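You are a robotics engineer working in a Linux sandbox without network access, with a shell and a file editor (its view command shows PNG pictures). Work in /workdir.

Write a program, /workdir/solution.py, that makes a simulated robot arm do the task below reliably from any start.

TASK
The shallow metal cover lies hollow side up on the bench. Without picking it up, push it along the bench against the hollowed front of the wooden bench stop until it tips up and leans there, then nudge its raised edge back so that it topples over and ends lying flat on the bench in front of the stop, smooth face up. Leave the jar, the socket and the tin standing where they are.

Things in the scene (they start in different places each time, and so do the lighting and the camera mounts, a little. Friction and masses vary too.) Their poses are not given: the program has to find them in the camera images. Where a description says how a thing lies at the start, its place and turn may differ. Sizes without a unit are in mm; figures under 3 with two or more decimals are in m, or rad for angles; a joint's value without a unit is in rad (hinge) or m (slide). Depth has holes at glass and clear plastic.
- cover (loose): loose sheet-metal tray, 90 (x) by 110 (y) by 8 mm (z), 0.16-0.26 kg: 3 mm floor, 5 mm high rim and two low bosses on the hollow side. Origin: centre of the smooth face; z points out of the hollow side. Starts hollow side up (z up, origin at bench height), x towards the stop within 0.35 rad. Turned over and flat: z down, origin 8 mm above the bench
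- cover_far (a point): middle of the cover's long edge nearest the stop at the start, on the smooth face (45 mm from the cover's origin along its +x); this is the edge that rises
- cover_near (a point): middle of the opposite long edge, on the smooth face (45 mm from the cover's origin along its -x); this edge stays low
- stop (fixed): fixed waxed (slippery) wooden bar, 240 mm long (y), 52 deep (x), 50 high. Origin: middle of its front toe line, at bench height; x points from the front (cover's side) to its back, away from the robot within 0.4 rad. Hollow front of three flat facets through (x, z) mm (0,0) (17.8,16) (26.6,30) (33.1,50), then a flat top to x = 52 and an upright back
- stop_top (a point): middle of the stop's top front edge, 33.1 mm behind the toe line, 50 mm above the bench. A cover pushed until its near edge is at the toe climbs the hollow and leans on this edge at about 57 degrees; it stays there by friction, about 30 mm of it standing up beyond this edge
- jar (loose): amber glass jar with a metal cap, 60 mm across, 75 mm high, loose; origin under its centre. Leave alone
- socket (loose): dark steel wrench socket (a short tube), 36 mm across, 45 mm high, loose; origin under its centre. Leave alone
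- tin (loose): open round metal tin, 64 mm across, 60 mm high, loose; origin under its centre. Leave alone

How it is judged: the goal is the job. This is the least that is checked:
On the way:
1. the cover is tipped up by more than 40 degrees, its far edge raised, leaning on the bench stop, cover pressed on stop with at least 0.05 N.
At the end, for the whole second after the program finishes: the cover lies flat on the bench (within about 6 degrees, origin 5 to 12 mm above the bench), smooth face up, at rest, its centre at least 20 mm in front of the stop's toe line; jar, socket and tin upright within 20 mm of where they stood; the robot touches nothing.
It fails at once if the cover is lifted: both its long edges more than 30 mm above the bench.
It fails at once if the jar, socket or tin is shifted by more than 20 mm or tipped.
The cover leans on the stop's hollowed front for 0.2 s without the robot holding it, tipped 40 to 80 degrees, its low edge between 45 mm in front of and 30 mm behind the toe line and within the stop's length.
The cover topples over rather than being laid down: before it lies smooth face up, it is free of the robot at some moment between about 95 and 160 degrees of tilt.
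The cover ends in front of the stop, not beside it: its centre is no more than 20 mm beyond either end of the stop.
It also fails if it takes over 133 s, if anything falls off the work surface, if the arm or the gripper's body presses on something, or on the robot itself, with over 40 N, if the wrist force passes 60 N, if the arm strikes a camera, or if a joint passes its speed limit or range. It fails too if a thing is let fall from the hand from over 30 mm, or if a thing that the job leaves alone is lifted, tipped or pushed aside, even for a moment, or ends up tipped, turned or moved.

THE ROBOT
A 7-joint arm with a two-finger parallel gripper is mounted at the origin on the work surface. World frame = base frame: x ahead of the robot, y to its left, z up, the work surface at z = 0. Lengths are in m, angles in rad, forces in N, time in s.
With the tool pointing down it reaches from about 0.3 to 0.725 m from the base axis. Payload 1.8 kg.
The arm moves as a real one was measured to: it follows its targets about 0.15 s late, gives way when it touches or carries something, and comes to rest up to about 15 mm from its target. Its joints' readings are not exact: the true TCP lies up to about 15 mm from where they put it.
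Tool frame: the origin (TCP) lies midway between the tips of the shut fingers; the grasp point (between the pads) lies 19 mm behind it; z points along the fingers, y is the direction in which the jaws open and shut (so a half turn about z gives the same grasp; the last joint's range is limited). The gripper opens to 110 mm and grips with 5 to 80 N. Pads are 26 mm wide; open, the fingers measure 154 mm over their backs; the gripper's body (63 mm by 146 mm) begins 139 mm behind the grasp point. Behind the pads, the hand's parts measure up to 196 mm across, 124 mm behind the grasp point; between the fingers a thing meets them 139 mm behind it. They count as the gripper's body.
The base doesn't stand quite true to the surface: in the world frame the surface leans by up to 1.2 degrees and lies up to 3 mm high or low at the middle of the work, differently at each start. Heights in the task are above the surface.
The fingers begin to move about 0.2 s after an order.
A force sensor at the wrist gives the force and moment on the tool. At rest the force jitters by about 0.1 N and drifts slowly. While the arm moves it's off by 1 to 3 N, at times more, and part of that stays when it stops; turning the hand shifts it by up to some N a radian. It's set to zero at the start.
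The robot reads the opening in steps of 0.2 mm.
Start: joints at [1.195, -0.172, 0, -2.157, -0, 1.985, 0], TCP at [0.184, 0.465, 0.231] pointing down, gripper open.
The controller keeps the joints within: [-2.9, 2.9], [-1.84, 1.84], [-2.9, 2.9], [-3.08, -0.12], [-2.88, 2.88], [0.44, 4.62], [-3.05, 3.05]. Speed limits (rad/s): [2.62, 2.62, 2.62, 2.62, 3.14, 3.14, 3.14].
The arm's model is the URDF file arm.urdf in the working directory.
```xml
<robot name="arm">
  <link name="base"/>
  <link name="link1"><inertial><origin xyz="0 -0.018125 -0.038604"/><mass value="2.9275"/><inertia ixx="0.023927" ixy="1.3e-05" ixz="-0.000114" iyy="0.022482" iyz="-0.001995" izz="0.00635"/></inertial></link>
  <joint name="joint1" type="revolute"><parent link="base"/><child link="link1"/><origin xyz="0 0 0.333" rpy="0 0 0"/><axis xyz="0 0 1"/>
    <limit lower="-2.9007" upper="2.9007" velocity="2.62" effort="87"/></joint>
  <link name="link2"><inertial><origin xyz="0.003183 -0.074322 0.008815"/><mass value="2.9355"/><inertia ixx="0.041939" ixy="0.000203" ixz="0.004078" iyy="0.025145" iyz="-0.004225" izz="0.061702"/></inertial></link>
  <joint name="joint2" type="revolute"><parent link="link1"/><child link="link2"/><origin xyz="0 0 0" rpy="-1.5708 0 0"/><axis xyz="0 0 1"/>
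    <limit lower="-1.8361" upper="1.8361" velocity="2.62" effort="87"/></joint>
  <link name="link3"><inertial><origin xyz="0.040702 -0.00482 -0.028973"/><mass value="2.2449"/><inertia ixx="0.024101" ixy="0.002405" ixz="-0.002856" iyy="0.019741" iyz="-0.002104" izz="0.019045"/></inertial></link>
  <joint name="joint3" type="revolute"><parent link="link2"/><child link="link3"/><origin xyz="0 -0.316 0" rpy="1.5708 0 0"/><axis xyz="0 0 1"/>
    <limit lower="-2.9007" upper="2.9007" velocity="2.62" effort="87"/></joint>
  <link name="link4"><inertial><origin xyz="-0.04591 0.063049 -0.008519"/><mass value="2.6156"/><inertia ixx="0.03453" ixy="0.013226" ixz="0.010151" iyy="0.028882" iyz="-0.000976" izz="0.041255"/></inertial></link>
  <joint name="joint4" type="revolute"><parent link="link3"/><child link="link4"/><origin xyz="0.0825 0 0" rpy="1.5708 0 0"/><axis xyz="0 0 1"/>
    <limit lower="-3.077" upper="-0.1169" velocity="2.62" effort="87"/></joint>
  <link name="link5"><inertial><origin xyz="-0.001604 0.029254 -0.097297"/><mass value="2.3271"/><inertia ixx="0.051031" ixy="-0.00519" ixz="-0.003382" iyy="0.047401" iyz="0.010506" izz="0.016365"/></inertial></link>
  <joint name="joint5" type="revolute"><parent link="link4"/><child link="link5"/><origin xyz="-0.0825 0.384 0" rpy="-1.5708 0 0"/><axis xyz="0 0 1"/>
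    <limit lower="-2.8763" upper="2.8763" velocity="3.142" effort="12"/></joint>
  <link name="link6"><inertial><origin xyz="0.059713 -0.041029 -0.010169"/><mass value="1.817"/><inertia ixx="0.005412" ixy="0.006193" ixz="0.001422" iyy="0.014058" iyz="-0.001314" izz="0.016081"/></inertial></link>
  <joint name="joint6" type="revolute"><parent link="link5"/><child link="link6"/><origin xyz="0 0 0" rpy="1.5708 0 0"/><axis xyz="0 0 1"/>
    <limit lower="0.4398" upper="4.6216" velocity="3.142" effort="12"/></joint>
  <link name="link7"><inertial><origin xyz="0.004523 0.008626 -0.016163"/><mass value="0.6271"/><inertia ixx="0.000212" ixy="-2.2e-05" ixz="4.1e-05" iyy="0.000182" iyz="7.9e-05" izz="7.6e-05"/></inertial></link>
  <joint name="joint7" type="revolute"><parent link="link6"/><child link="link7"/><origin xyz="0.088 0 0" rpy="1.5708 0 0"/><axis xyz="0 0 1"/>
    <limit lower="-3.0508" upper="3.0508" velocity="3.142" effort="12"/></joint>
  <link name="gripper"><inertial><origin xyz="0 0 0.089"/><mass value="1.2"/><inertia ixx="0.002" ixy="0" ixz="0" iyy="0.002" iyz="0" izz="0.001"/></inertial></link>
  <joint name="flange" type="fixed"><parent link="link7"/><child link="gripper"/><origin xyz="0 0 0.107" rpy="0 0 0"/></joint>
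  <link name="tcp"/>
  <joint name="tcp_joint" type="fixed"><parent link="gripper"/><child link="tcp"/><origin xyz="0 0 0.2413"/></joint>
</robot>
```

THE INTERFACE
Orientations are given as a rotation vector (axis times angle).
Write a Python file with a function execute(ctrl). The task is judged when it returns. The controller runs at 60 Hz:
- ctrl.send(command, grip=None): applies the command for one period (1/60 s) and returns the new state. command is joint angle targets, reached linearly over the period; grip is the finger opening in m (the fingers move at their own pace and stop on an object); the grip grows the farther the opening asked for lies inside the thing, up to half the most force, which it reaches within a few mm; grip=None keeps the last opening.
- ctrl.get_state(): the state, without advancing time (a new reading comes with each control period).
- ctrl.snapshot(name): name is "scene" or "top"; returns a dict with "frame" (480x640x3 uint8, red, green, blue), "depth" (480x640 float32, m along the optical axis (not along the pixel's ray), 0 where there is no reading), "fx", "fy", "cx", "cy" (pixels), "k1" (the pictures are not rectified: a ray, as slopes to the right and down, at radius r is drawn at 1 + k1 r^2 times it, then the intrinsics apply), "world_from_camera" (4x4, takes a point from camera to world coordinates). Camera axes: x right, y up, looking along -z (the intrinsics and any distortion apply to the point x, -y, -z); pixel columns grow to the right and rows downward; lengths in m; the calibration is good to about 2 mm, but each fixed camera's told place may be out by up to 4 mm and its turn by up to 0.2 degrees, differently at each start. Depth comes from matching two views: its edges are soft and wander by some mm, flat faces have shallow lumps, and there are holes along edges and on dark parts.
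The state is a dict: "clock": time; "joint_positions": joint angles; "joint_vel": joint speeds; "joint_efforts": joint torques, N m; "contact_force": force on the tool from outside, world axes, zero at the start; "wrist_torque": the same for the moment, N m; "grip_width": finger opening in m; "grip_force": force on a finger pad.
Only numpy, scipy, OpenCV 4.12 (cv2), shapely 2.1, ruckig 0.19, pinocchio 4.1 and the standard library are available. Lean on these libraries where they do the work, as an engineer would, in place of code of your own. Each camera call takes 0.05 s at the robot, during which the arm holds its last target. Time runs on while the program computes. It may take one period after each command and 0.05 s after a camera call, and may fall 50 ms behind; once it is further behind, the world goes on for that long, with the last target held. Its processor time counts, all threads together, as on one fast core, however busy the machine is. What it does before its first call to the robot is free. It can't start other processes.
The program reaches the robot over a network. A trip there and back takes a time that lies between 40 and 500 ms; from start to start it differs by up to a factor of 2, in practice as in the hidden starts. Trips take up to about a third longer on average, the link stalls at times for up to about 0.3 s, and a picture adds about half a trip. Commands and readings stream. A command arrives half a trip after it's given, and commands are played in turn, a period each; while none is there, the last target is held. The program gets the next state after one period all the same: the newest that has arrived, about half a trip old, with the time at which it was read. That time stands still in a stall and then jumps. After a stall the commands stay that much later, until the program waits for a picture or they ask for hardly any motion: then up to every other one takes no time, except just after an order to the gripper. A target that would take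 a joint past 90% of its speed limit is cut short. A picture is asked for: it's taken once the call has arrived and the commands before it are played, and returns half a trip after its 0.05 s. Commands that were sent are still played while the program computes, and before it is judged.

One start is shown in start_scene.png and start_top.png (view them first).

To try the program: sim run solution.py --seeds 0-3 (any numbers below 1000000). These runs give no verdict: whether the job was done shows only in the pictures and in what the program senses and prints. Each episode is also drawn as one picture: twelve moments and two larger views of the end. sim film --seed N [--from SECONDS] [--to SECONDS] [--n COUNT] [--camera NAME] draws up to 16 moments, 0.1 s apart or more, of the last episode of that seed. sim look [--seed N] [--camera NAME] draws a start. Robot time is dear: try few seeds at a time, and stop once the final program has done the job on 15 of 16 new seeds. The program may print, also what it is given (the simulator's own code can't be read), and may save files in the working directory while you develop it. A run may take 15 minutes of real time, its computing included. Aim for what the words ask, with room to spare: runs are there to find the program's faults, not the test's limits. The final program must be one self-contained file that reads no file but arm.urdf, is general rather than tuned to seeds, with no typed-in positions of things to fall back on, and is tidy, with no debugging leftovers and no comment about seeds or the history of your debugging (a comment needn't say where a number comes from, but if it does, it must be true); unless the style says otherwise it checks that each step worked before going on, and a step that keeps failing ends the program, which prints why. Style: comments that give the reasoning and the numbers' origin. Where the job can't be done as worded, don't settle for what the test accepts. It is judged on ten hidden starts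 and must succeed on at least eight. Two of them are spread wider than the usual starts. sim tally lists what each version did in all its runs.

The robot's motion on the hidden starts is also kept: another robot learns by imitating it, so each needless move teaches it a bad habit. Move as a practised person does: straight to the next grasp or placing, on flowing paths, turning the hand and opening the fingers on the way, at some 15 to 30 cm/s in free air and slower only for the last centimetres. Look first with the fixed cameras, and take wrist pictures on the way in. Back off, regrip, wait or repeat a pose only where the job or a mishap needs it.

View /workdir/start_scene.png

View /workdir/start_top.png

```bash
cd /workdir; ls -la; sim --help; cat arm.urdf | tail -20; nproc; python3 -V; pip list 2>/dev/null
```

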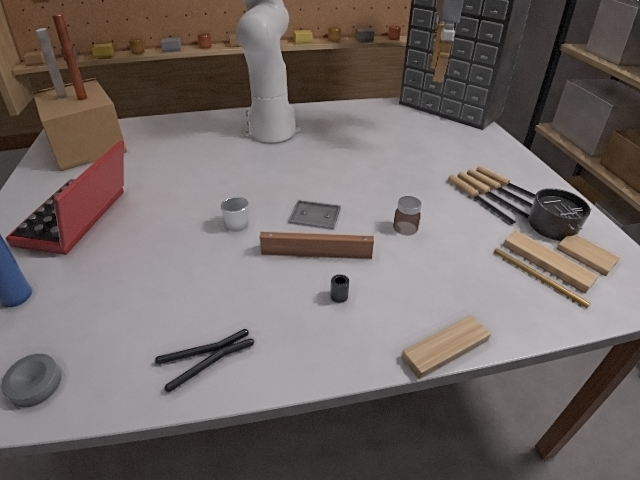

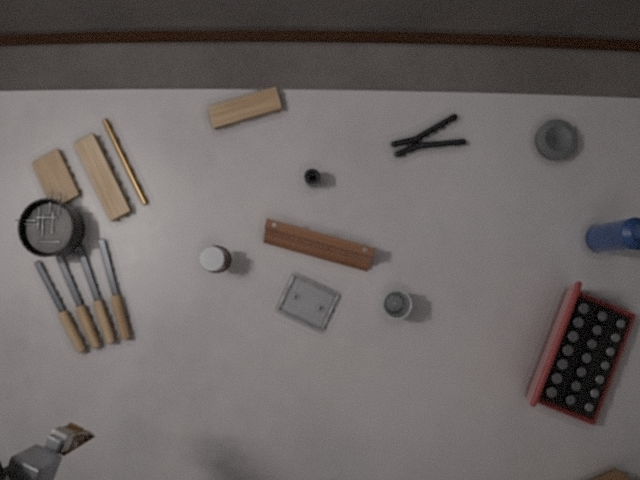

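```text
total 820
drwxr-xr-x  3 agent agent   4096 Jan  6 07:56 .
drwxr-xr-x 23 root  root    4096 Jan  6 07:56 ..
-rw-r--r--  1 agent agent   3548 Jan  1  1970 arm.urdf
drwxr-xr-x  2 agent agent   4096 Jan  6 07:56 pics
-rw-r--r--  1 agent agent 403751 Jan  1  1970 start_scene.png
-rw-r--r--  1 agent agent 414702 Jan  1  1970 start_top.png
usage: sim [-h] {run,look,film,tally} ...

positional arguments:
  {run,look,film,tally}

options:
  -h, --help            show this help message and exit
  <link name="link3"><inertial><origin xyz="0.040702 -0.00482 -0.028973"/><mass value="2.2449"/><inertia ixx="0.024101" ixy="0.002405" ixz="-0.002856" iyy="0.019741" iyz="-0.002104" izz="0.019045"/></inertial></link>
  <joint name="joint3" type="revolute"><parent link="link2"/><child link="link3"/><origin xyz="0 -0.316 0" rpy="1.5708 0 0"/><axis xyz="0 0 1"/>
    <limit lower="-2.9007" upper="2.9007" velocity="2.62" effort="87"/></joint>
  <link name="link4"><inertial><origin xyz="-0.04591 0.063049 -0.008519"/><mass value="2.6156"/><inertia ixx="0.03453" ixy="0.013226" ixz="0.010151" iyy="0.028882" iyz="-0.000976" izz="0.041255"/></inertial></link>
  <joint name="joint4" type="revolute"><parent link="link3"/><child link="link4"/><origin xyz="0.0825 0 0" rpy="1.5708 0 0"/><axis xyz="0 0 1"/>
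    <limit lower="-3.077" upper="-0.1169" velocity="2.62" effort="87"/></joint>
  <link name="link5"><inertial><origin xyz="-0.001604 0.029254 -0.097297"/><mass value="2.3271"/><inertia ixx="0.051031" ixy="-0.00519" ixz="-0.003382" iyy="0.047401" iyz="0.010506" izz="0.016365"/></inertial></link>
  <joint name="joint5" type="revolute"><parent link="link4"/><child link="link5"/><origin xyz="-0.0825 0.384 0" rpy="-1.5708 0 0"/><axis xyz="0 0 1"/>
    <limit lower="-2.8763" upper="2.8763" velocity="3.142" effort="12"/></joint>
  <link name="link6"><inertial><origin xyz="0.059713 -0.041029 -0.010169"/><mass value="1.817"/><inertia ixx="0.005412" ixy="0.006193" ixz="0.001422" iyy="0.014058" iyz="-0.001314" izz="0.016081"/></inertial></link>
  <joint name="joint6" type="revolute"><parent link="link5"/><child link="link6"/><origin xyz="0 0 0" rpy="1.5708 0 0"/><axis xyz="0 0 1"/>
    <limit lower="0.4398" upper="4.6216" velocity="3.142" effort="12"/></joint>
  <link name="link7"><inertial><origin xyz="0.004523 0.008626 -0.016163"/><mass value="0.6271"/><inertia ixx="0.000212" ixy="-2.2e-05" ixz="4.1e-05" iyy="0.000182" iyz="7.9e-05" izz="7.6e-05"/></inertial></link>
  <joint name="joint7" type="revolute"><parent link="link6"/><child link="link7"/><origin xyz="0.088 0 0" rpy="1.5708 0 0"/><axis xyz="0 0 1"/>
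    <limit lower="-3.0508" upper="3.0508" velocity="3.142" effort="12"/></joint>
  <link name="gripper"><inertial><origin xyz="0 0 0.089"/><mass value="1.2"/><inertia ixx="0.002" ixy="0" ixz="0" iyy="0.002" iyz="0" izz="0.001"/></inertial></link>
  <joint name="flange" type="fixed"><parent link="link7"/><child link="gripper"/><origin xyz="0 0 0.107" rpy="0 0 0"/></joint>
  <link name="tcp"/>
  <joint name="tcp_joint" type="fixed"><parent link="gripper"/><child link="tcp"/><origin xyz="0 0 0.2413"/></joint>
</robot>4
Python 3.13.15
```

```bash
cd /workdir; for c in run look film tally; do sim $c --help; done; ls pics; python3 -c "import numpy, scipy, cv2, shapely, ruckig, pinocchio; print('ok')"; python3 -c "import matplotlib" ; python3 -c "import mujoco"
```

```text
usage: sim run [-h] [--seeds SEEDS] [--film] program

positional arguments:
  program

options:
  -h, --help     show this help message and exit
  --seeds SEEDS
  --film
usage: sim look [-h] [--seed SEED] [--camera CAMERA]

options:
  -h, --help       show this help message and exit
  --seed SEED
  --camera CAMERA
usage: sim film [-h] [--seed SEED] [--from START] [--to STOP] [--n N]
                [--camera CAMERA]

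options:
  -h, --help       show this help message and exit
  --seed SEED
  --from START
  --to STOP
  --n N
  --camera CAMERA
usage: sim tally [-h] [program]

positional arguments:
  program

options:
  -h, --help  show this help message and exit
ok
Traceback (most recent call last):
  File "<string>", line 1, in <module>
    import matplotlib
ModuleNotFoundError: No module named 'matplotlib'
```

```bash
cd /workdir; cat > dev/view.py <<'E'
import pickle,glob,cv2,numpy as np
fs=sorted(glob.glob('data/s*.pk'))
rows=[]
for n in ('top','scene'):
    ims=[]
    for f in fs:
        d=pickle.load(open(f,'rb'))
        ims.append(d[n]['frame'][...,::-1])
    cv2.imwrite(f'dev/all_{n}.png',np.vstack([np.hstack(ims[:3]),np.hstack(ims[3:6])]))
def cloud(s):
    v,u=np.mgrid[:480,:640]
    xd=(u-s['cx'])/s['fx']; yd=(v-s['cy'])/s['fy']
    x,y=xd.copy(),yd.copy()
    for _ in range(10):
        k=1+s['k1']*(x*x+y*y); x,y=xd/k,yd/k
    z=s['depth']; P=np.stack([x*z,-y*z,-z],-1)
    T=s['world_from_camera']; return P@T[:3,:3].T+T[:3,3]
out=[]
for f in fs[:3]:
    d=pickle.load(open(f,'rb')); r=[]
    for n in('top','scene'):
        s=d[n];P=cloud(s)
        h=cv2.applyColorMap(np.clip((P[...,2]+.015)/.08*255,0,255).astype(np.uint8),cv2.COLORMAP_TURBO); h[s['depth']==0]=0
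        sl=(slice(160,380),slice(190,450)) if n=='top' else (slice(130,350),slice(190,450))
        r+= [cv2.resize(s['frame'][...,::-1][sl],None,fx=2,fy=2),cv2.resize(h[sl],None,fx=2,fy=2,interpolation=0)]
    out.append(np.hstack(r))
cv2.imwrite('dev/depth.png',np.vstack(out))
E
python3 dev/view.py
```

View /workdir/dev/all_top.png

View /workdir/dev/depth.png

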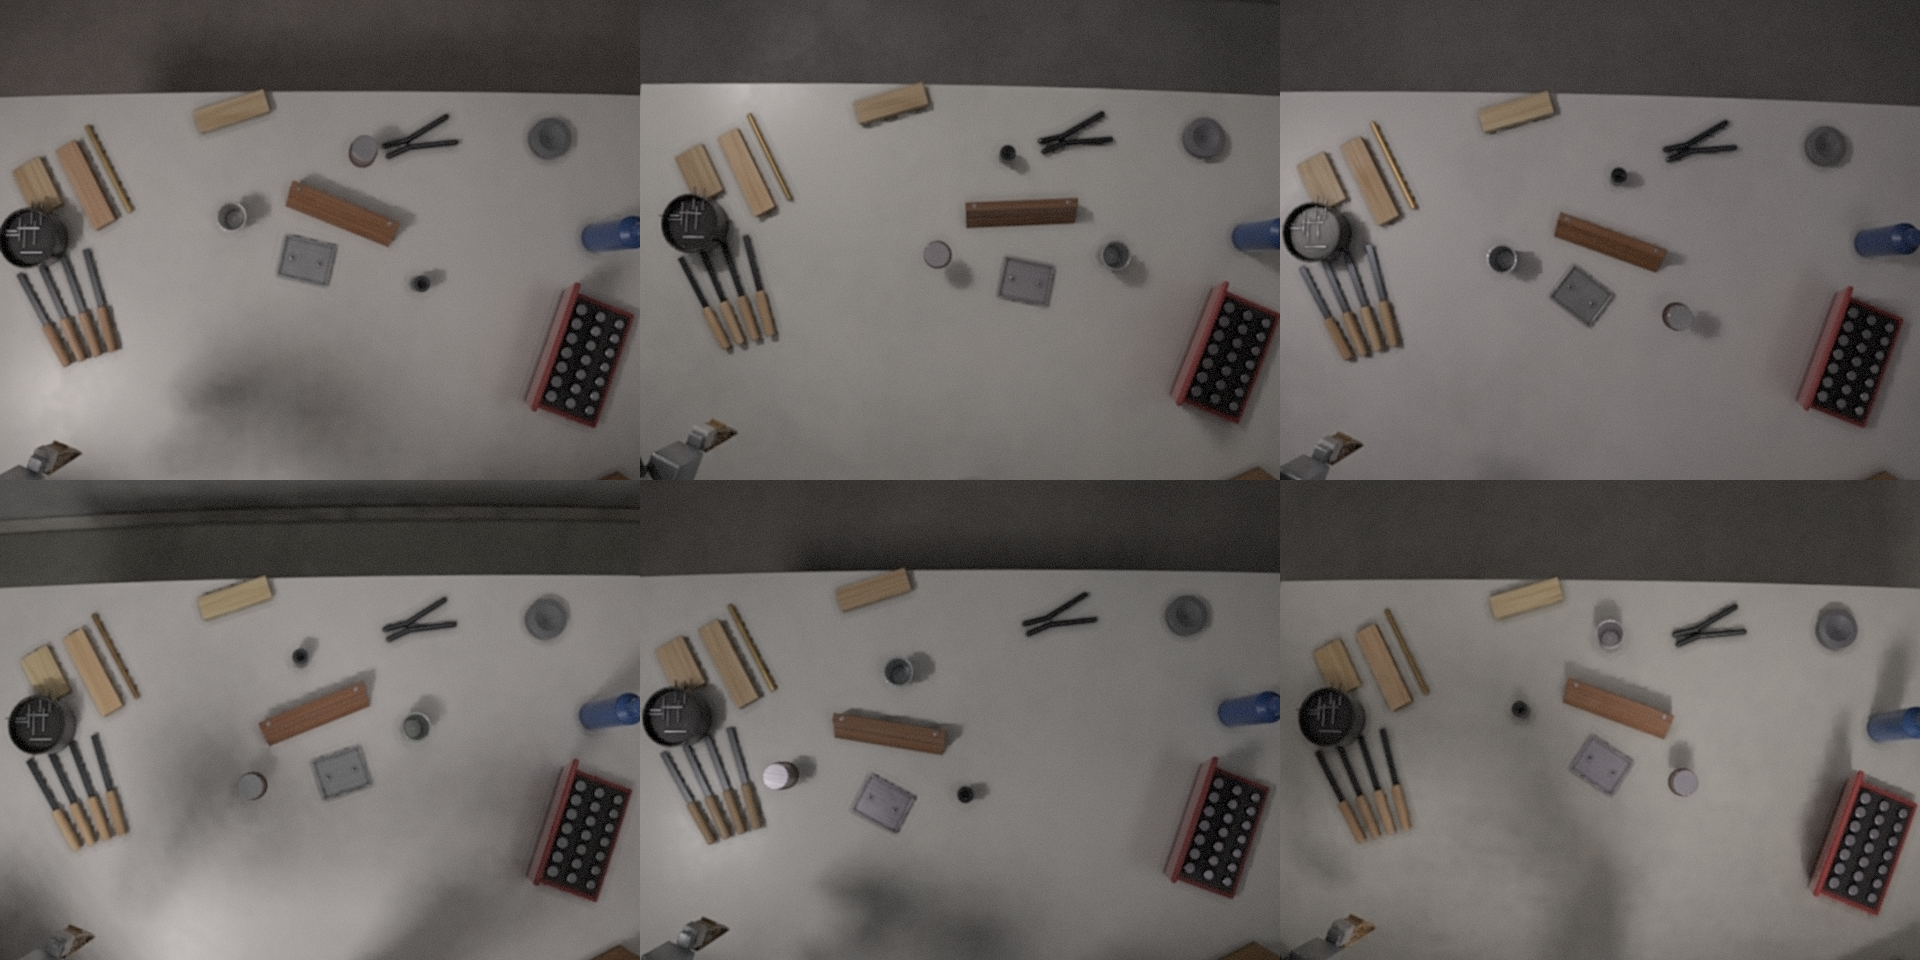

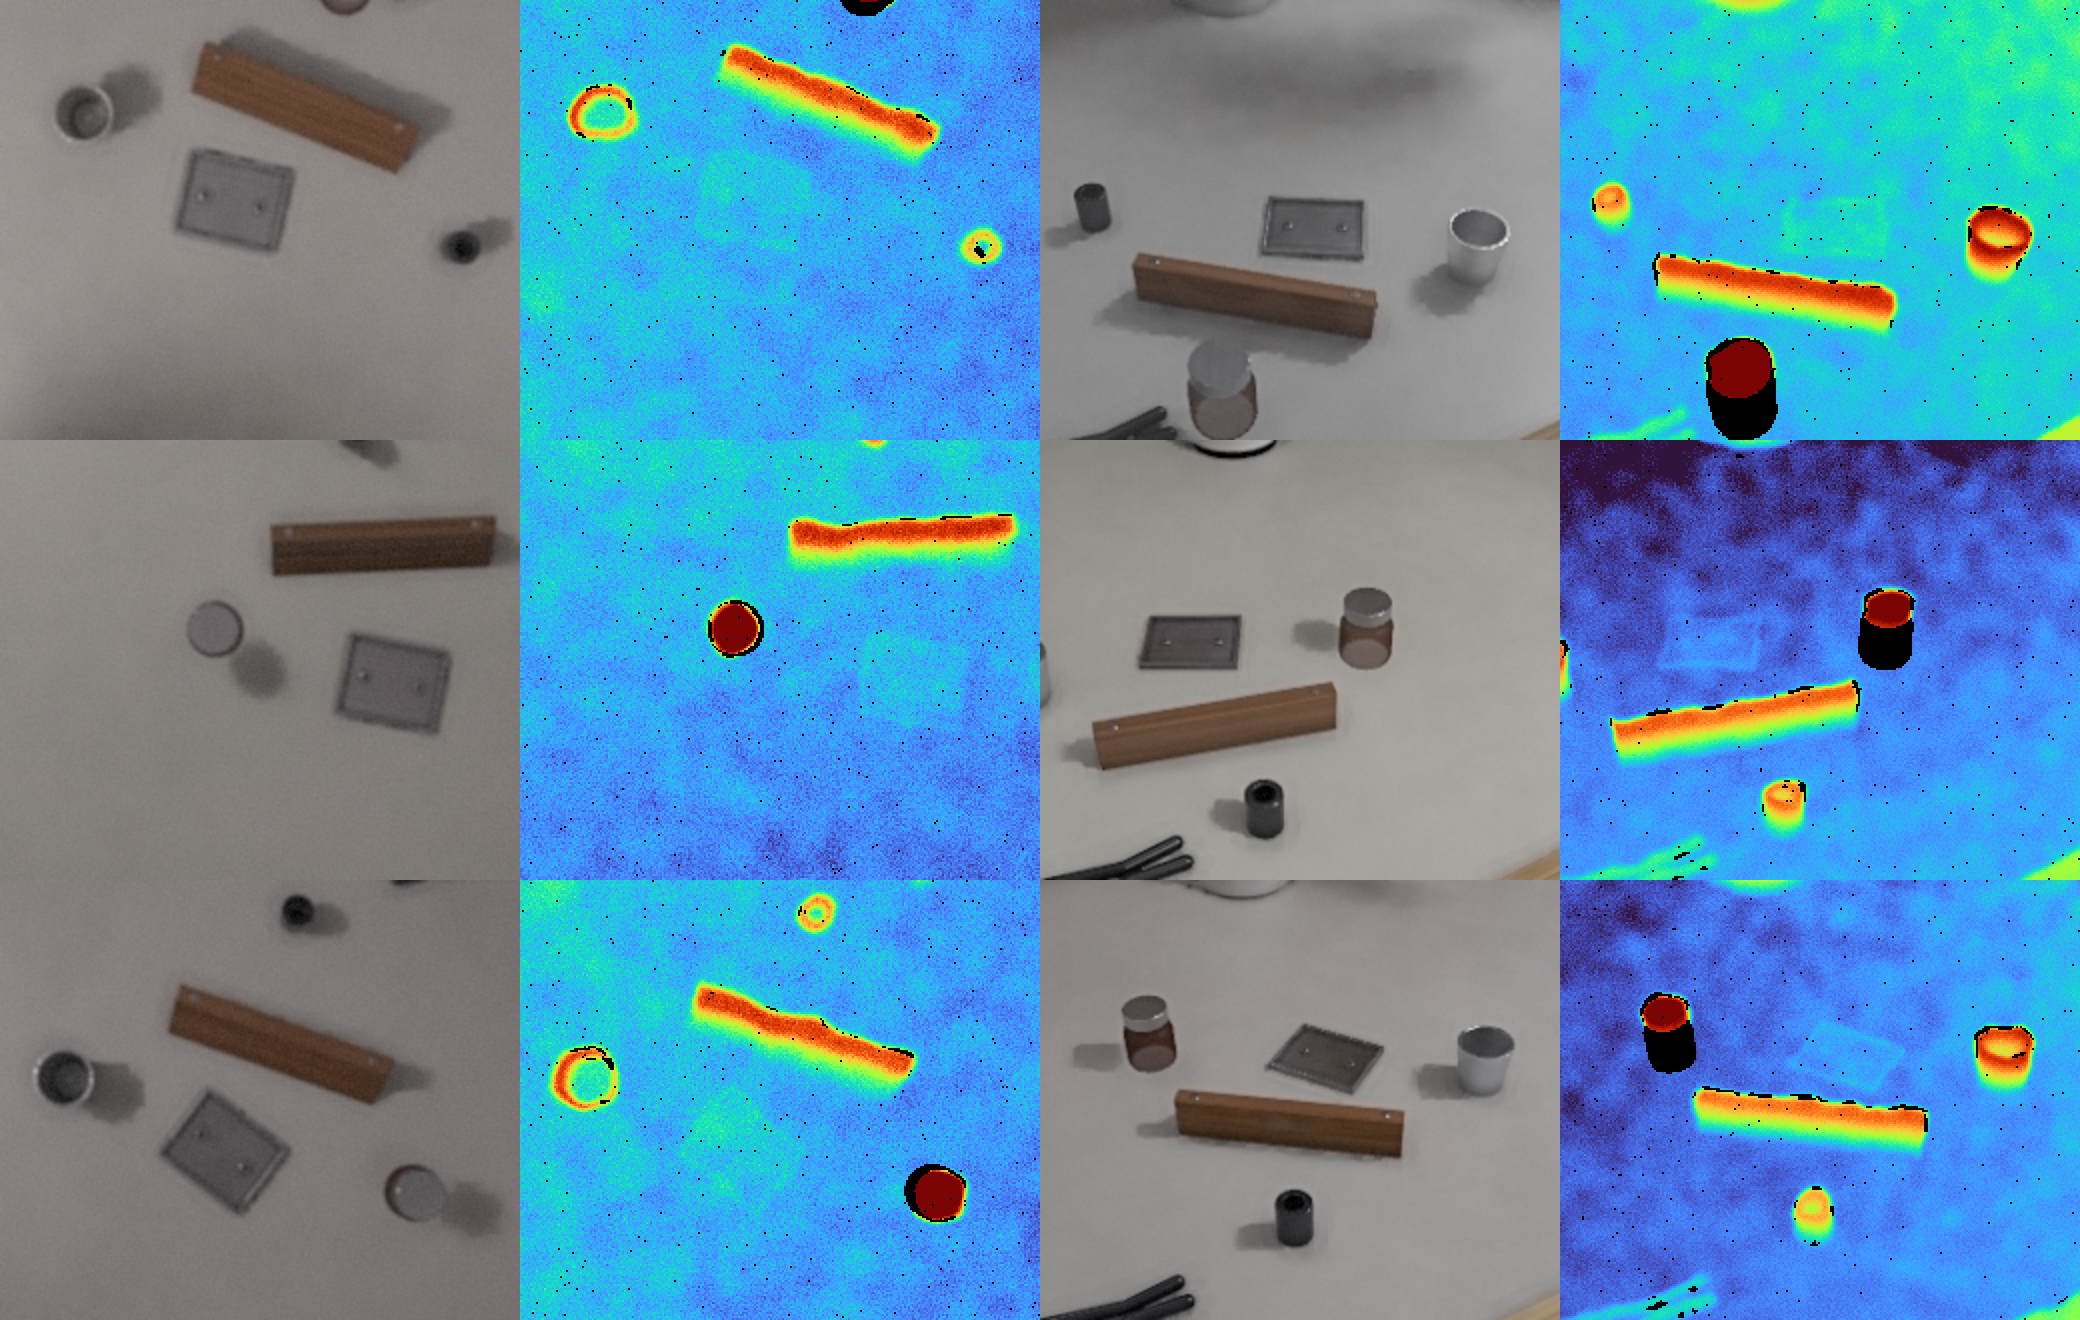

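```bash
cd /workdir; sim look --seed 0 --camera foo; sim look --seed 0;  ls pics; python3 -c "
import cv2,numpy as np
a=cv2.imread('start_scene.png')[0:100,400:500];b=cv2.imread('start_top.png')[380:480,0:100]
cv2.imwrite('dev/g.png',cv2.resize(np.hstack([a,b]),None,fx=7,fy=7,interpolation=cv2.INTER_CUBIC))"
```

View /workdir/dev/g.png

```text
picture: /workdir/pics/look_2.png
look_2.png
refused: cameras: scene, top
```

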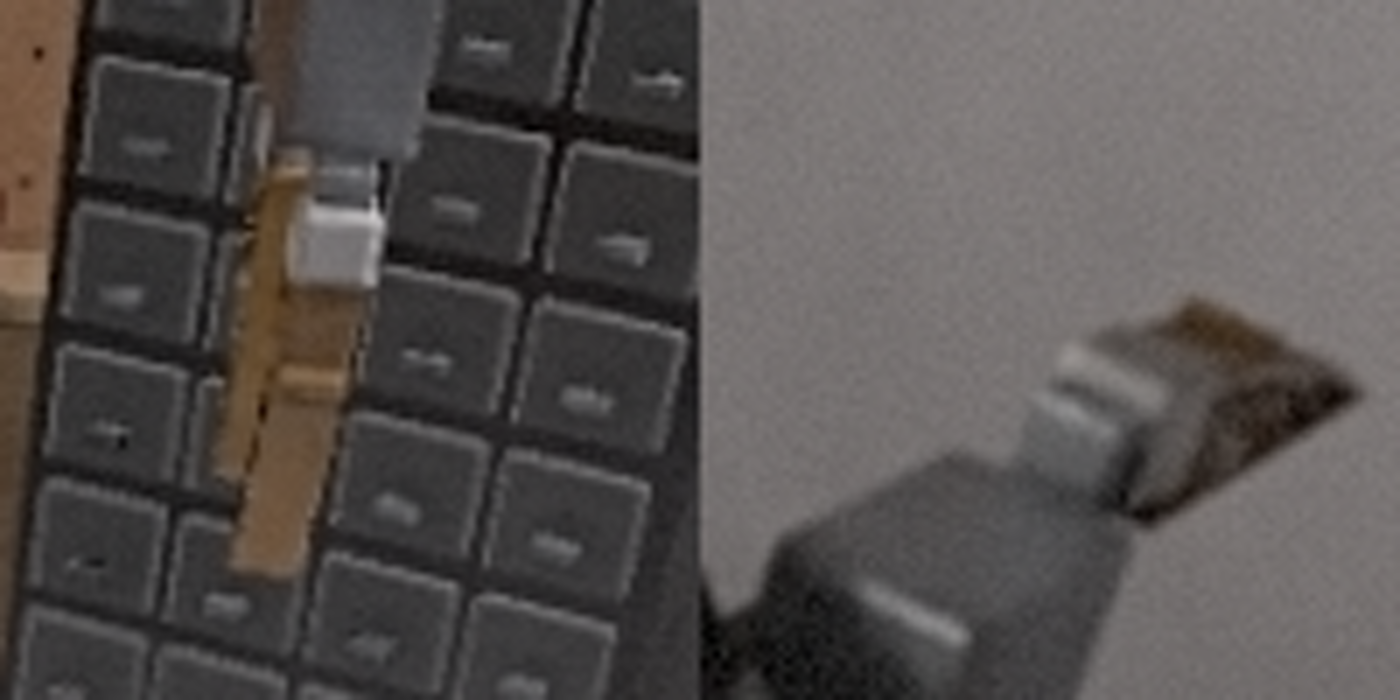

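```bash
cd /workdir; cat > dev/p0.py <<'E'
import pickle,glob,cv2,numpy as np
def cloud(s):
    v,u=np.mgrid[:480,:640]
    xd=(u-s['cx'])/s['fx']; yd=(v-s['cy'])/s['fy']
    x,y=xd.copy(),yd.copy()
    for _ in range(10):
        k=1+s['k1']*(x*x+y*y); x,y=xd/k,yd/k
    z=s['depth']; P=np.stack([x*z,-y*z,-z],-1)
    T=s['world_from_camera']; return P@T[:3,:3].T+T[:3,3]
def proj(s,P):
    T=s['world_from_camera'];C=(P-T[:3,3])@T[:3,:3]
    x=C[...,0]/-C[...,2];y=C[...,1]/C[...,2];k=1+s['k1']*(x*x+y*y)
    return s['cx']+s['fx']*x*k,s['cy']+s['fy']*y*k
rows=[]
for f in sorted(glob.glob('data/s*.pk')):
    d=pickle.load(open(f,'rb'));r=[]
    for n in('top','top2','scene'):
        s=d[n];P=cloud(s)[s['depth']>0]
        P=P[(P[:,0]>.3)&(P[:,0]<.8)&(abs(P[:,1])<.3)]
        m=abs(P[:,2])<.02
        for t in(.008,.005,.004,.004):
            A=np.c_[P[:,0]-.55,P[:,1],np.ones(len(P))]
            c=np.linalg.lstsq(A[m],P[m,2],rcond=None)[0];e=P[:,2]-A@c;m=abs(e)<t
        print(f,n,np.degrees(c[:2]).round(2),(c[2]*1e3).round(1),(e[m].std()*1e3).round(2))
        if n=='top2':continue
        X,Y=np.meshgrid(np.arange(.85,.35,-.001),np.arange(.3,-.3,-.001),indexing='ij')
        u,v=proj(s,np.stack([X,Y,c[0]*(X-.55)+c[1]*Y+c[2]],-1))
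        r.append(cv2.remap(s['frame'][...,::-1].copy(),u.astype('f4'),v.astype('f4'),cv2.INTER_LINEAR))
    rows.append(np.hstack(r))
cv2.imwrite('dev/o.png',cv2.resize(np.hstack([np.vstack(rows[:3]),np.vstack(rows[3:])]),None,fx=.85,fy=.85))
E
python3 dev/p0.py
```

View /workdir/dev/o.png

```text
data/s0_538863.pk top [-0.03  0.72] 3.1 2.01
data/s0_538863.pk top2 [-0.03  0.71] 3.1 2.02
data/s0_538863.pk scene [-0.24  0.78] 6.0 1.67
data/s1_522094.pk top [1.13 0.23] 2.7 2.02
data/s1_522094.pk top2 [1.06 0.22] 2.5 2.03
data/s1_522094.pk scene [1.25 0.22] -3.5 1.7
data/s2_528791.pk top [0.27 0.73] 3.4 2.04
data/s2_528791.pk top2 [0.26 0.77] 3.3 2.04
data/s2_528791.pk scene [0.16 1.06] -2.5 1.7
data/s3_543637.pk top [-1.04  0.15] 0.5 2.04
data/s3_543637.pk top2 [-0.99  0.1 ] 0.4 2.04
data/s3_543637.pk scene [-0.87  0.03] -2.6 1.64
data/s4_532779.pk top [-0.01  1.12] -7.4 2.04
data/s4_532779.pk top2 [0.02 1.09] -7.4 2.02
data/s4_532779.pk scene [-0.08  0.97] 1.4 1.64
data/s5_538478.pk top [-0.8  -0.22] 6.6 2.03
data/s5_538478.pk top2 [-0.82 -0.24] 6.6 2.02
data/s5_538478.pk scene [-0.69 -0.17] 7.8 1.65
```

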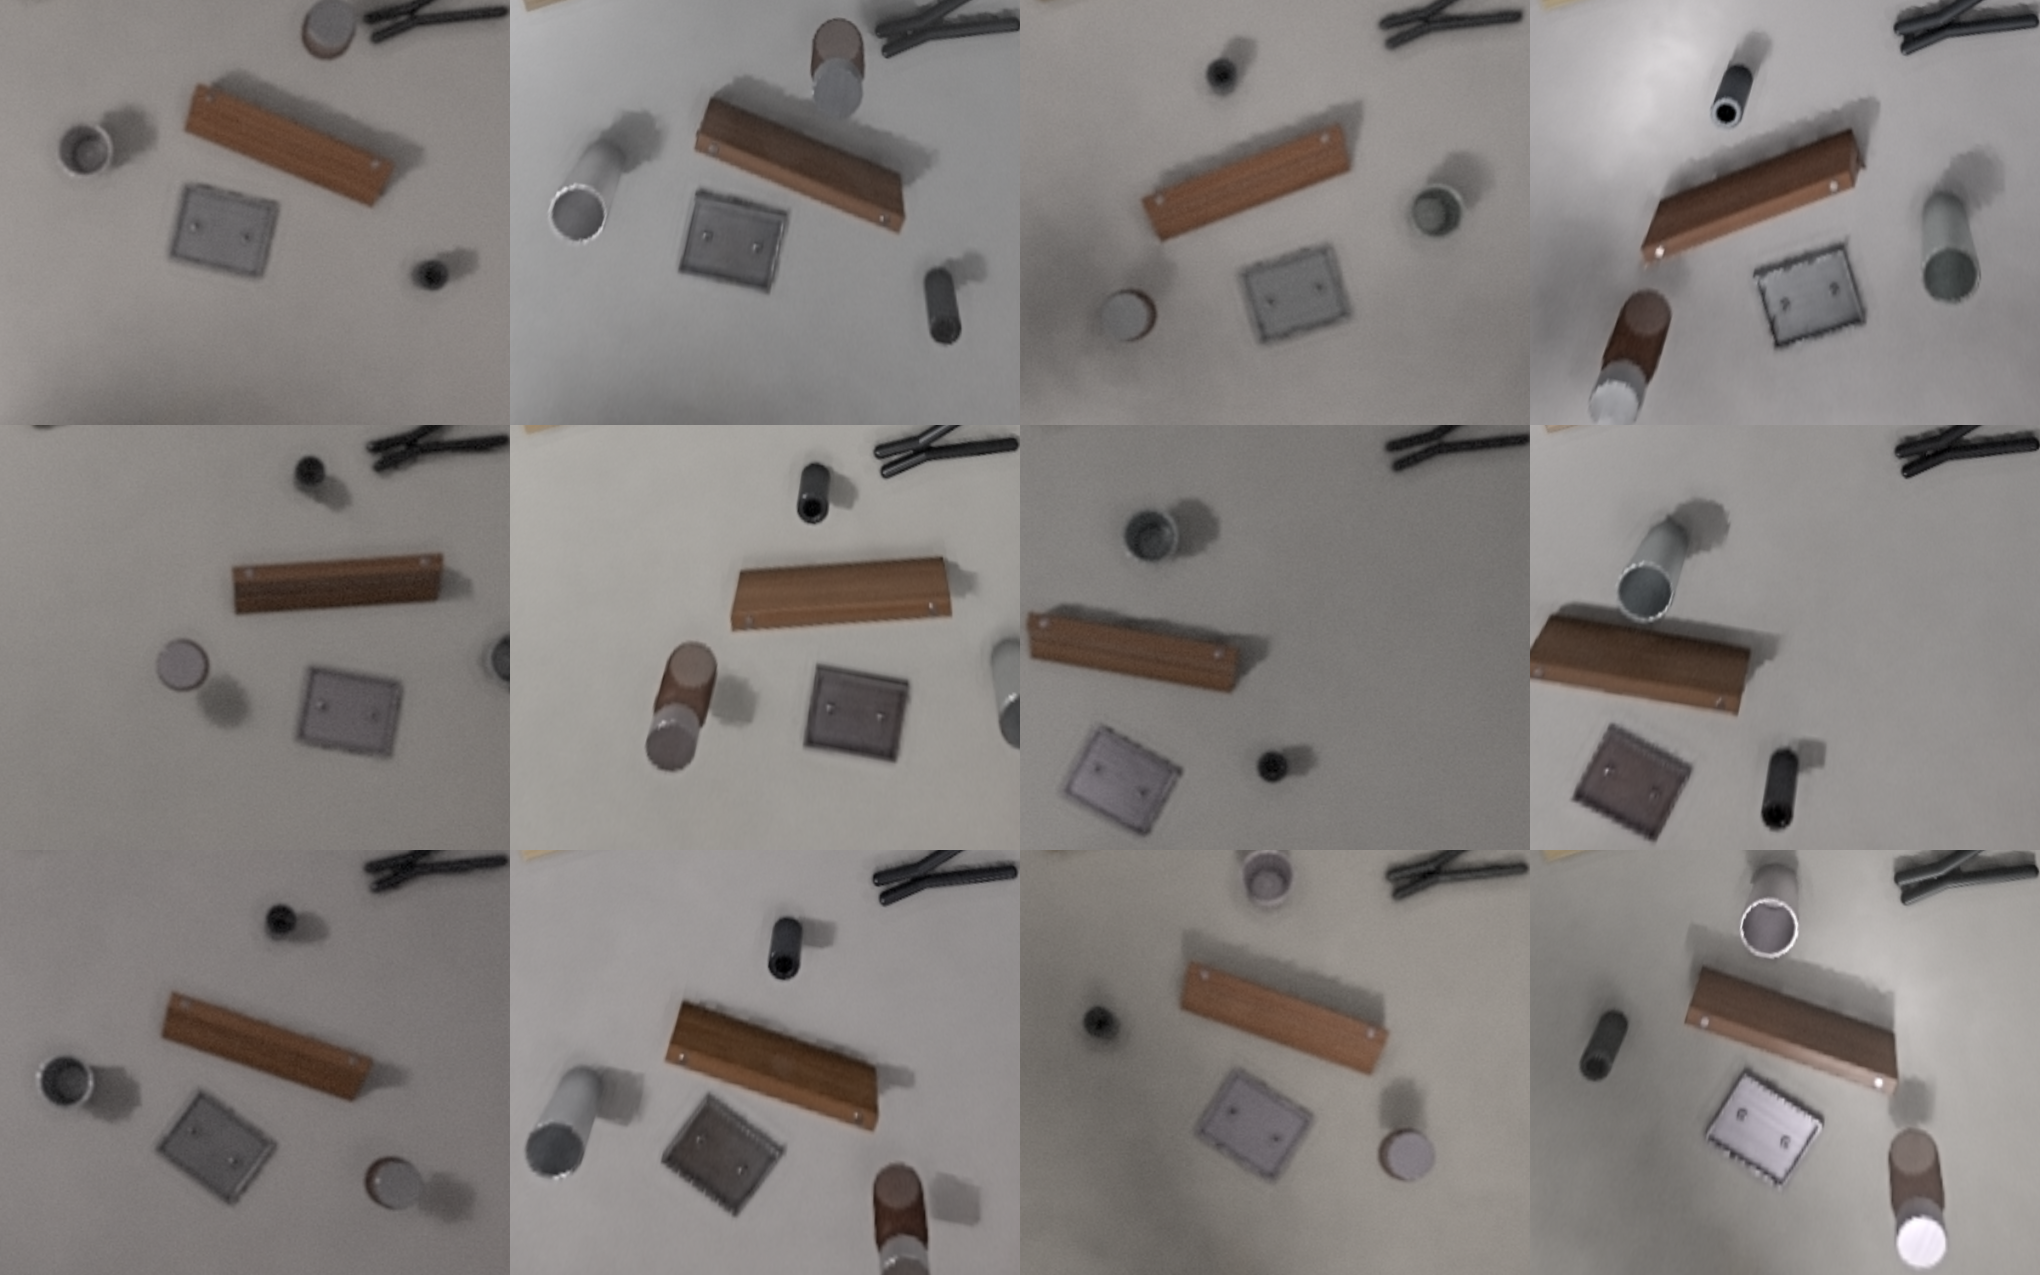

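```bash
cd /workdir; cat > dev/per.py <<'E'
import cv2
import numpy as np
from scipy import ndimage, optimize
from scipy.spatial.transform import Rotation

COVER_X, COVER_Y, COVER_Z = 0.090, 0.110, 0.008
STOP_LENGTH = 0.240
STOP_PROFILE = np.array([(0, 0), (0.0331, 0.050), (0.052, 0.050), (0.052, 0)])
class Failed(Exception): pass

def frame(x=0.0, y=0.0, yaw=0.0):
    T = np.eye(4)
    T[:2, :2] = [[np.cos(yaw), -np.sin(yaw)], [np.sin(yaw), np.cos(yaw)]]
    T[:2, 3] = x, y
    return T

def move(T, points):
    return np.asarray(points) @ T[:3, :3].T + T[:3, 3]

class View:
    def __init__(self, shot, origin=None):
        self.shot = shot
        self.rgb = shot["frame"].astype(np.float32)
        self.pose = shot["world_from_camera"] if origin is None else origin
    def points(self, step=2):
        s = self.shot
        v, u = np.mgrid[0:480:step, 0:640:step]
        z = s["depth"][v, u]
        ok=z>0
        u, v, z = u[ok], v[ok], z[ok]
        xd, yd = (u - s["cx"]) / s["fx"], (v - s["cy"]) / s["fy"]
        x, y = xd, yd
        for _ in range(5):
            k = 1 + s["k1"] * (x * x + y * y)
            x, y = xd / k, yd / k
        return move(self.pose, np.c_[x * z, -y * z, -z]), self.rgb[v, u]
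    def project(self, points):
        s = self.shot
        c = (points - self.pose[:3, 3]) @ self.pose[:3, :3]
        x, y = -c[..., 0] / c[..., 2], c[..., 1] / c[..., 2]
        k = 1 + s["k1"] * (x * x + y * y)
        return np.stack([s["cx"] + s["fx"] * x * k, s["cy"] + s["fy"] * y * k], -1)
    def rebase(self, T):
        self.pose = np.linalg.inv(T) @ self.pose

def sample(image, uv):
    return ndimage.map_coordinates(image, [uv[..., 1], uv[..., 0]], order=1, mode="nearest")

def find_bench(view):
    p, _ = view.points(4)
    p = p[(abs(p[:, 0] - 0.55) < 0.27) & (abs(p[:, 1]) < 0.35)]
    A = np.c_[p[:, :2], np.ones(len(p))]
    on = abs(p[:, 2]) < 0.02
    for band in (0.008, 0.005, 0.004, 0.004):
        plane = np.linalg.lstsq(A[on], p[on, 2], rcond=None)[0]
        on = abs(p[:, 2] - A @ plane) < band
    T = np.eye(4)
    T[:3, :3] = Rotation.from_rotvec([plane[1], -plane[0], 0]).as_matrix()
    T[2, 3] = plane[2]
    return T

def warmth(rgb):
    return rgb[..., 0] - rgb[..., 2]

STOP_CORNERS = np.array([(x, y, z) for x, z in STOP_PROFILE for y in (-STOP_LENGTH / 2, STOP_LENGTH / 2)])

def outline(view, corners, spacing=0.004):
    """points on silhouette of convex body and the outward normals in image"""
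    uv = view.project(corners)
    hull = cv2.convexHull(uv.astype(np.float32), returnPoints=False).ravel()
    pts, normals = [], []
    for a, b in zip(hull, np.roll(hull, -1)):
        n = max(1, int(np.linalg.norm(corners[b] - corners[a]) / spacing))
        pts.append(corners[a] + np.outer((np.arange(n) + 0.5) / n, corners[b] - corners[a]))
        d = uv[b] - uv[a]
        normals.append(np.tile(np.array([d[1], -d[0]]) / np.linalg.norm(d), (n, 1)))
    return np.vstack(pts), np.vstack(normals)

def polish(score, start, steps):
    start = np.asarray(start, float)
    r = optimize.minimize(lambda d: -score(start + d * steps), np.zeros(len(start)), method="Nelder-Mead",
        options=dict(initial_simplex=np.vstack([np.zeros(len(start)), np.eye(len(start))]), xatol=0.05, fatol=1e9))
    return start + r.x * steps, -r.fun

def fit_stop(view, guess):
    pts, normals = outline(view, move(frame(*guess), STOP_CORNERS))
    pts = move(np.linalg.inv(frame(*guess)), pts)
    pose = guess
    for blur, gap in ((2.5, 3.0), (0.8, 1.0)):
        image = cv2.GaussianBlur(warmth(view.rgb), (0, 0), blur)
        def contrast(p):
            uv = view.project(move(frame(*p), pts))
            return np.mean(sample(image, uv - gap * normals) - sample(image, uv + gap * normals))
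        pose, c = polish(contrast, pose, np.array([0.002, 0.002, 0.01]) * gap)
    return pose, c

def blobs(p, cell=0.006):
    ij = np.floor((p[:, :2] - p[:, :2].min(0)) / cell).astype(int)
    grid = np.zeros(ij.max(0) + 1, bool)
    grid[tuple(ij.T)] = True
    labels, n = ndimage.label(grid, np.ones((3, 3)))
    label = labels[tuple(ij.T)]
    return [p[label == i] for i in range(1, n + 1) if np.sum(label == i) >= 12]

def find_stop(view):
    p, rgb = view.points()
    keep = (p[:, 2] > 0.030) & (p[:, 2] < 0.065) & (np.hypot(p[:, 0], p[:, 1]) < 0.9) & (p[:, 0] > 0.25)
    found = []
    for b in blobs(p[keep]):
        centre, size, angle = cv2.minAreaRect(b[:, :2].astype(np.float32))
        yaw = np.radians(angle) + (np.pi / 2 if size[0] > size[1] else 0)
        yaw = (yaw + np.pi / 2) % np.pi - np.pi / 2
        if abs(max(size) - STOP_LENGTH) < 0.03 and min(size) < 0.06 and abs(yaw) < 0.9:
            guess = (*(np.array(centre) - 0.038 * np.array([np.cos(yaw), np.sin(yaw)])), yaw)
            found.append(fit_stop(view, guess))
    if not found: raise Failed("no stop")
    return max(found, key=lambda f: f[1])

def rim_points(inset, z):
    sides=[]
    for axis,(h,l) in enumerate(((COVER_X/2,COVER_Y/2),(COVER_Y/2,COVER_X/2))):
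        for s in (-1,1):
            p=np.full((16,3),z); p[:,axis]=s*(h-inset); p[:,1-axis]=np.linspace(-l+.006,l-.006,16)
            sides.append(p)
    return np.array(sides)

def find_cover(view):
    """view in stop frame"""
    cell=0.002
    xs, ys = np.arange(-0.32, 0.03, cell), np.arange(-0.22, 0.22, cell)
    X, Y = np.meshgrid(xs, ys, indexing="ij")
    grey = np.log(view.rgb.mean(2) + 5)
    plan = sample(grey, view.project(np.stack([X, Y, np.full_like(X, COVER_Z / 2)], -1))).astype(np.float32)
    plan = cv2.GaussianBlur(plan,(0,0),1.0)
    # dark line response
    dark = np.minimum(cv2.morphologyEx(plan, cv2.MORPH_BLACKHAT, np.ones((7,7),np.uint8)), 0.10)
    dark[X>-0.003]=0
    best=(-1,)
    for yaw in np.arange(-0.8,0.81,0.04):
        sc=[]
        for side in move(frame(yaw=yaw), rim_points(0.001,0.)):
            k=np.zeros((75,75),np.float32); ij=np.round(side[:,:2]/cell).astype(int)+37
            k[tuple(ij.T)]=1/16
            sc.append(cv2.filter2D(dark,-1,k,borderType=cv2.BORDER_CONSTANT))
        sc=np.prod(np.maximum(sc,0),0)**.25
        i=np.unravel_index(sc.argmax(),sc.shape)
        if sc[i]>best[0]: best=(sc[i],X[i],Y[i],yaw,sc)
    sc=best[4].copy(); sc[np.hypot(X-best[1],Y-best[2])<.02]=0
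    g=cv2.GaussianBlur(grey,(0,0),.8)
    o,r=rim_points(-.005,.004),rim_points(.001,.004)
    def score(p):
        T=frame(*p)
        return np.mean(sample(g,view.project(move(T,o)))-sample(g,view.project(move(T,r))))
    pose,c=polish(score,best[1:4],np.array([.002,.002,.02]))
    return pose,best[0],sc.max(),c
E
cat > dev/t1.py <<'E'
import sys; sys.path.insert(0,'dev')
from per import *
import pickle,glob,time
ims=[]
for f in sorted(glob.glob('data/s*.pk')):
    d=pickle.load(open(f,'rb'));t=time.process_time()
    top,sc=View(d['top']),View(d['scene'])
    for v in (top,sc): v.rebase(find_bench(v))
    ps,c=find_stop(top); ps2,c2=fit_stop(sc,ps)
    p,_=top.points()
    top.rebase(frame(*ps)); sc.rebase(frame(*ps2))
    t1=time.process_time()
    a=find_cover(top);t2=time.process_time();b=find_cover(sc)
    print(f,ps.round(4),(ps2-ps).round(4),round(c),round(c2),round(t1-t,2),round(t2-t1,2));print('   ',a[0].round(4),np.round(a[1:],3),b[0].round(4),np.round(b[1:],3))
    p,_=top.points(); 
    for bb in blobs(p[(p[:,2]>.025)&(np.hypot(p[:,0],p[:,1])<.33)]): print('      ',bb.mean(0).round(3),np.ptp(bb,axis=0).round(3))
    r=[]
    for v,cv in((top,a),(sc,b)):
        c0=v.project(np.array([-.04,0,0])).round().astype(int)-[80,70]
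        im=cv2.resize(v.shot['frame'][c0[1]:c0[1]+140,c0[0]:c0[0]+160,::-1],None,fx=3,fy=3,interpolation=cv2.INTER_CUBIC)
        for P in (outline(v,STOP_CORNERS,.01)[0],move(frame(*cv[0]),rim_points(0,.004)).reshape(-1,3)):
            for u in (v.project(P)-c0+.5)*3-.5: cv2.circle(im,tuple(np.round(u).astype(int)),1,(0,255,0),-1)
        r.append(im)
    ims.append(np.hstack(r))
cv2.imwrite('dev/o.png',np.hstack([np.vstack(ims[:3]),np.vstack(ims[3:6])]))
E
python3 dev/t1.py
```

View /workdir/dev/o.png

```text
data/s0_538863.pk [ 0.6515 -0.0266 -0.3884] [-0.0088 -0.0021 -0.0034] 13 10 0.09 0.48
    [-0.0901  0.0305  0.1593] [0.064 0.027 0.281] [-0.0898  0.0318  0.1654] [0.056 0.027 0.327]
       [-0.066  0.218  0.036] [0.06  0.068 0.023]
       [-0.049 -0.208  0.033] [0.033 0.034 0.017]
       [ 0.037 -0.005  0.042] [0.04  0.236 0.03 ]
       [0.166 0.006 0.069] [0.067 0.061 0.052]
data/s1_522094.pk [ 0.635  -0.0949  0.068 ] [0.0005 0.0018 0.0014] 7 12 0.09 0.51
    [-0.124  -0.0085 -0.2448] [0.066 0.024 0.293] [-0.1192 -0.0061 -0.2468] [0.052 0.023 0.488]
       [-0.075 -0.199  0.038] [0.06  0.069 0.025]
       [-0.055  0.183  0.065] [0.052 0.047 0.056]
       [0.037 0.002 0.042] [0.036 0.238 0.031]
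       [0.156 0.024 0.034] [0.032 0.031 0.016]
data/s2_528791.pk [ 0.5918 -0.0015 -0.325 ] [-0.0065  0.002  -0.0051] 11 14 0.09 0.48
    [-0.1017  0.0138 -0.3092] [0.056 0.026 0.339] [-0.0985  0.0181 -0.2993] [0.038 0.023 0.404]
       [-0.087  0.215  0.038] [0.064 0.054 0.022]
       [-0.075 -0.189  0.069] [0.055 0.06  0.054]
       [0.038 0.001 0.041] [0.039 0.244 0.03 ]
       [0.167 0.029 0.033] [0.039 0.031 0.015]
data/s3_543637.pk [0.6075 0.0232 0.3594] [ 0.0004 -0.005   0.0104] 13 11 0.06 0.48
    [-0.1121 -0.0098 -0.0604] [0.053 0.023 0.215] [-0.1106 -0.0088 -0.0697] [0.099 0.03  0.404]
       [-0.082 -0.198  0.036] [0.062 0.058 0.025]
       [-0.066  0.179  0.072] [0.054 0.055 0.054]
       [ 0.038 -0.001  0.041] [0.041 0.235 0.032]
       [ 0.151 -0.015  0.034] [0.034 0.034 0.017]
data/s4_532779.pk [ 0.5557  0.1699 -0.1777] [ 0.0004 -0.0026  0.0215] 10 10 0.06 0.47
    [-0.1233 -0.0132 -0.3331] [0.089 0.031 0.258] [-0.1215 -0.0086 -0.3227] [0.043 0.028 0.412]
       [-0.099  0.208  0.071] [0.053 0.062 0.052]
       [-0.074 -0.182  0.033] [0.035 0.031 0.015]
       [0.039 0.001 0.042] [0.036 0.244 0.03 ]
       [0.162 0.008 0.037] [0.06  0.062 0.024]
data/s5_538478.pk [ 6.242e-01  4.000e-04 -3.401e-01] [ 0.0008  0.0003 -0.0023] 12 7 0.07 0.48
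    [-0.098  -0.008  -0.2266] [0.063 0.024 0.169] [-0.0971 -0.0087 -0.2131] [0.1   0.042 0.254]
       [-0.073 -0.185  0.07 ] [0.049 0.058 0.053]
       [-0.048  0.196  0.032] [0.03  0.036 0.014]
       [ 0.038 -0.007  0.042] [0.042 0.236 0.033]
       [0.176 0.07  0.037] [0.062 0.059 0.024]
```

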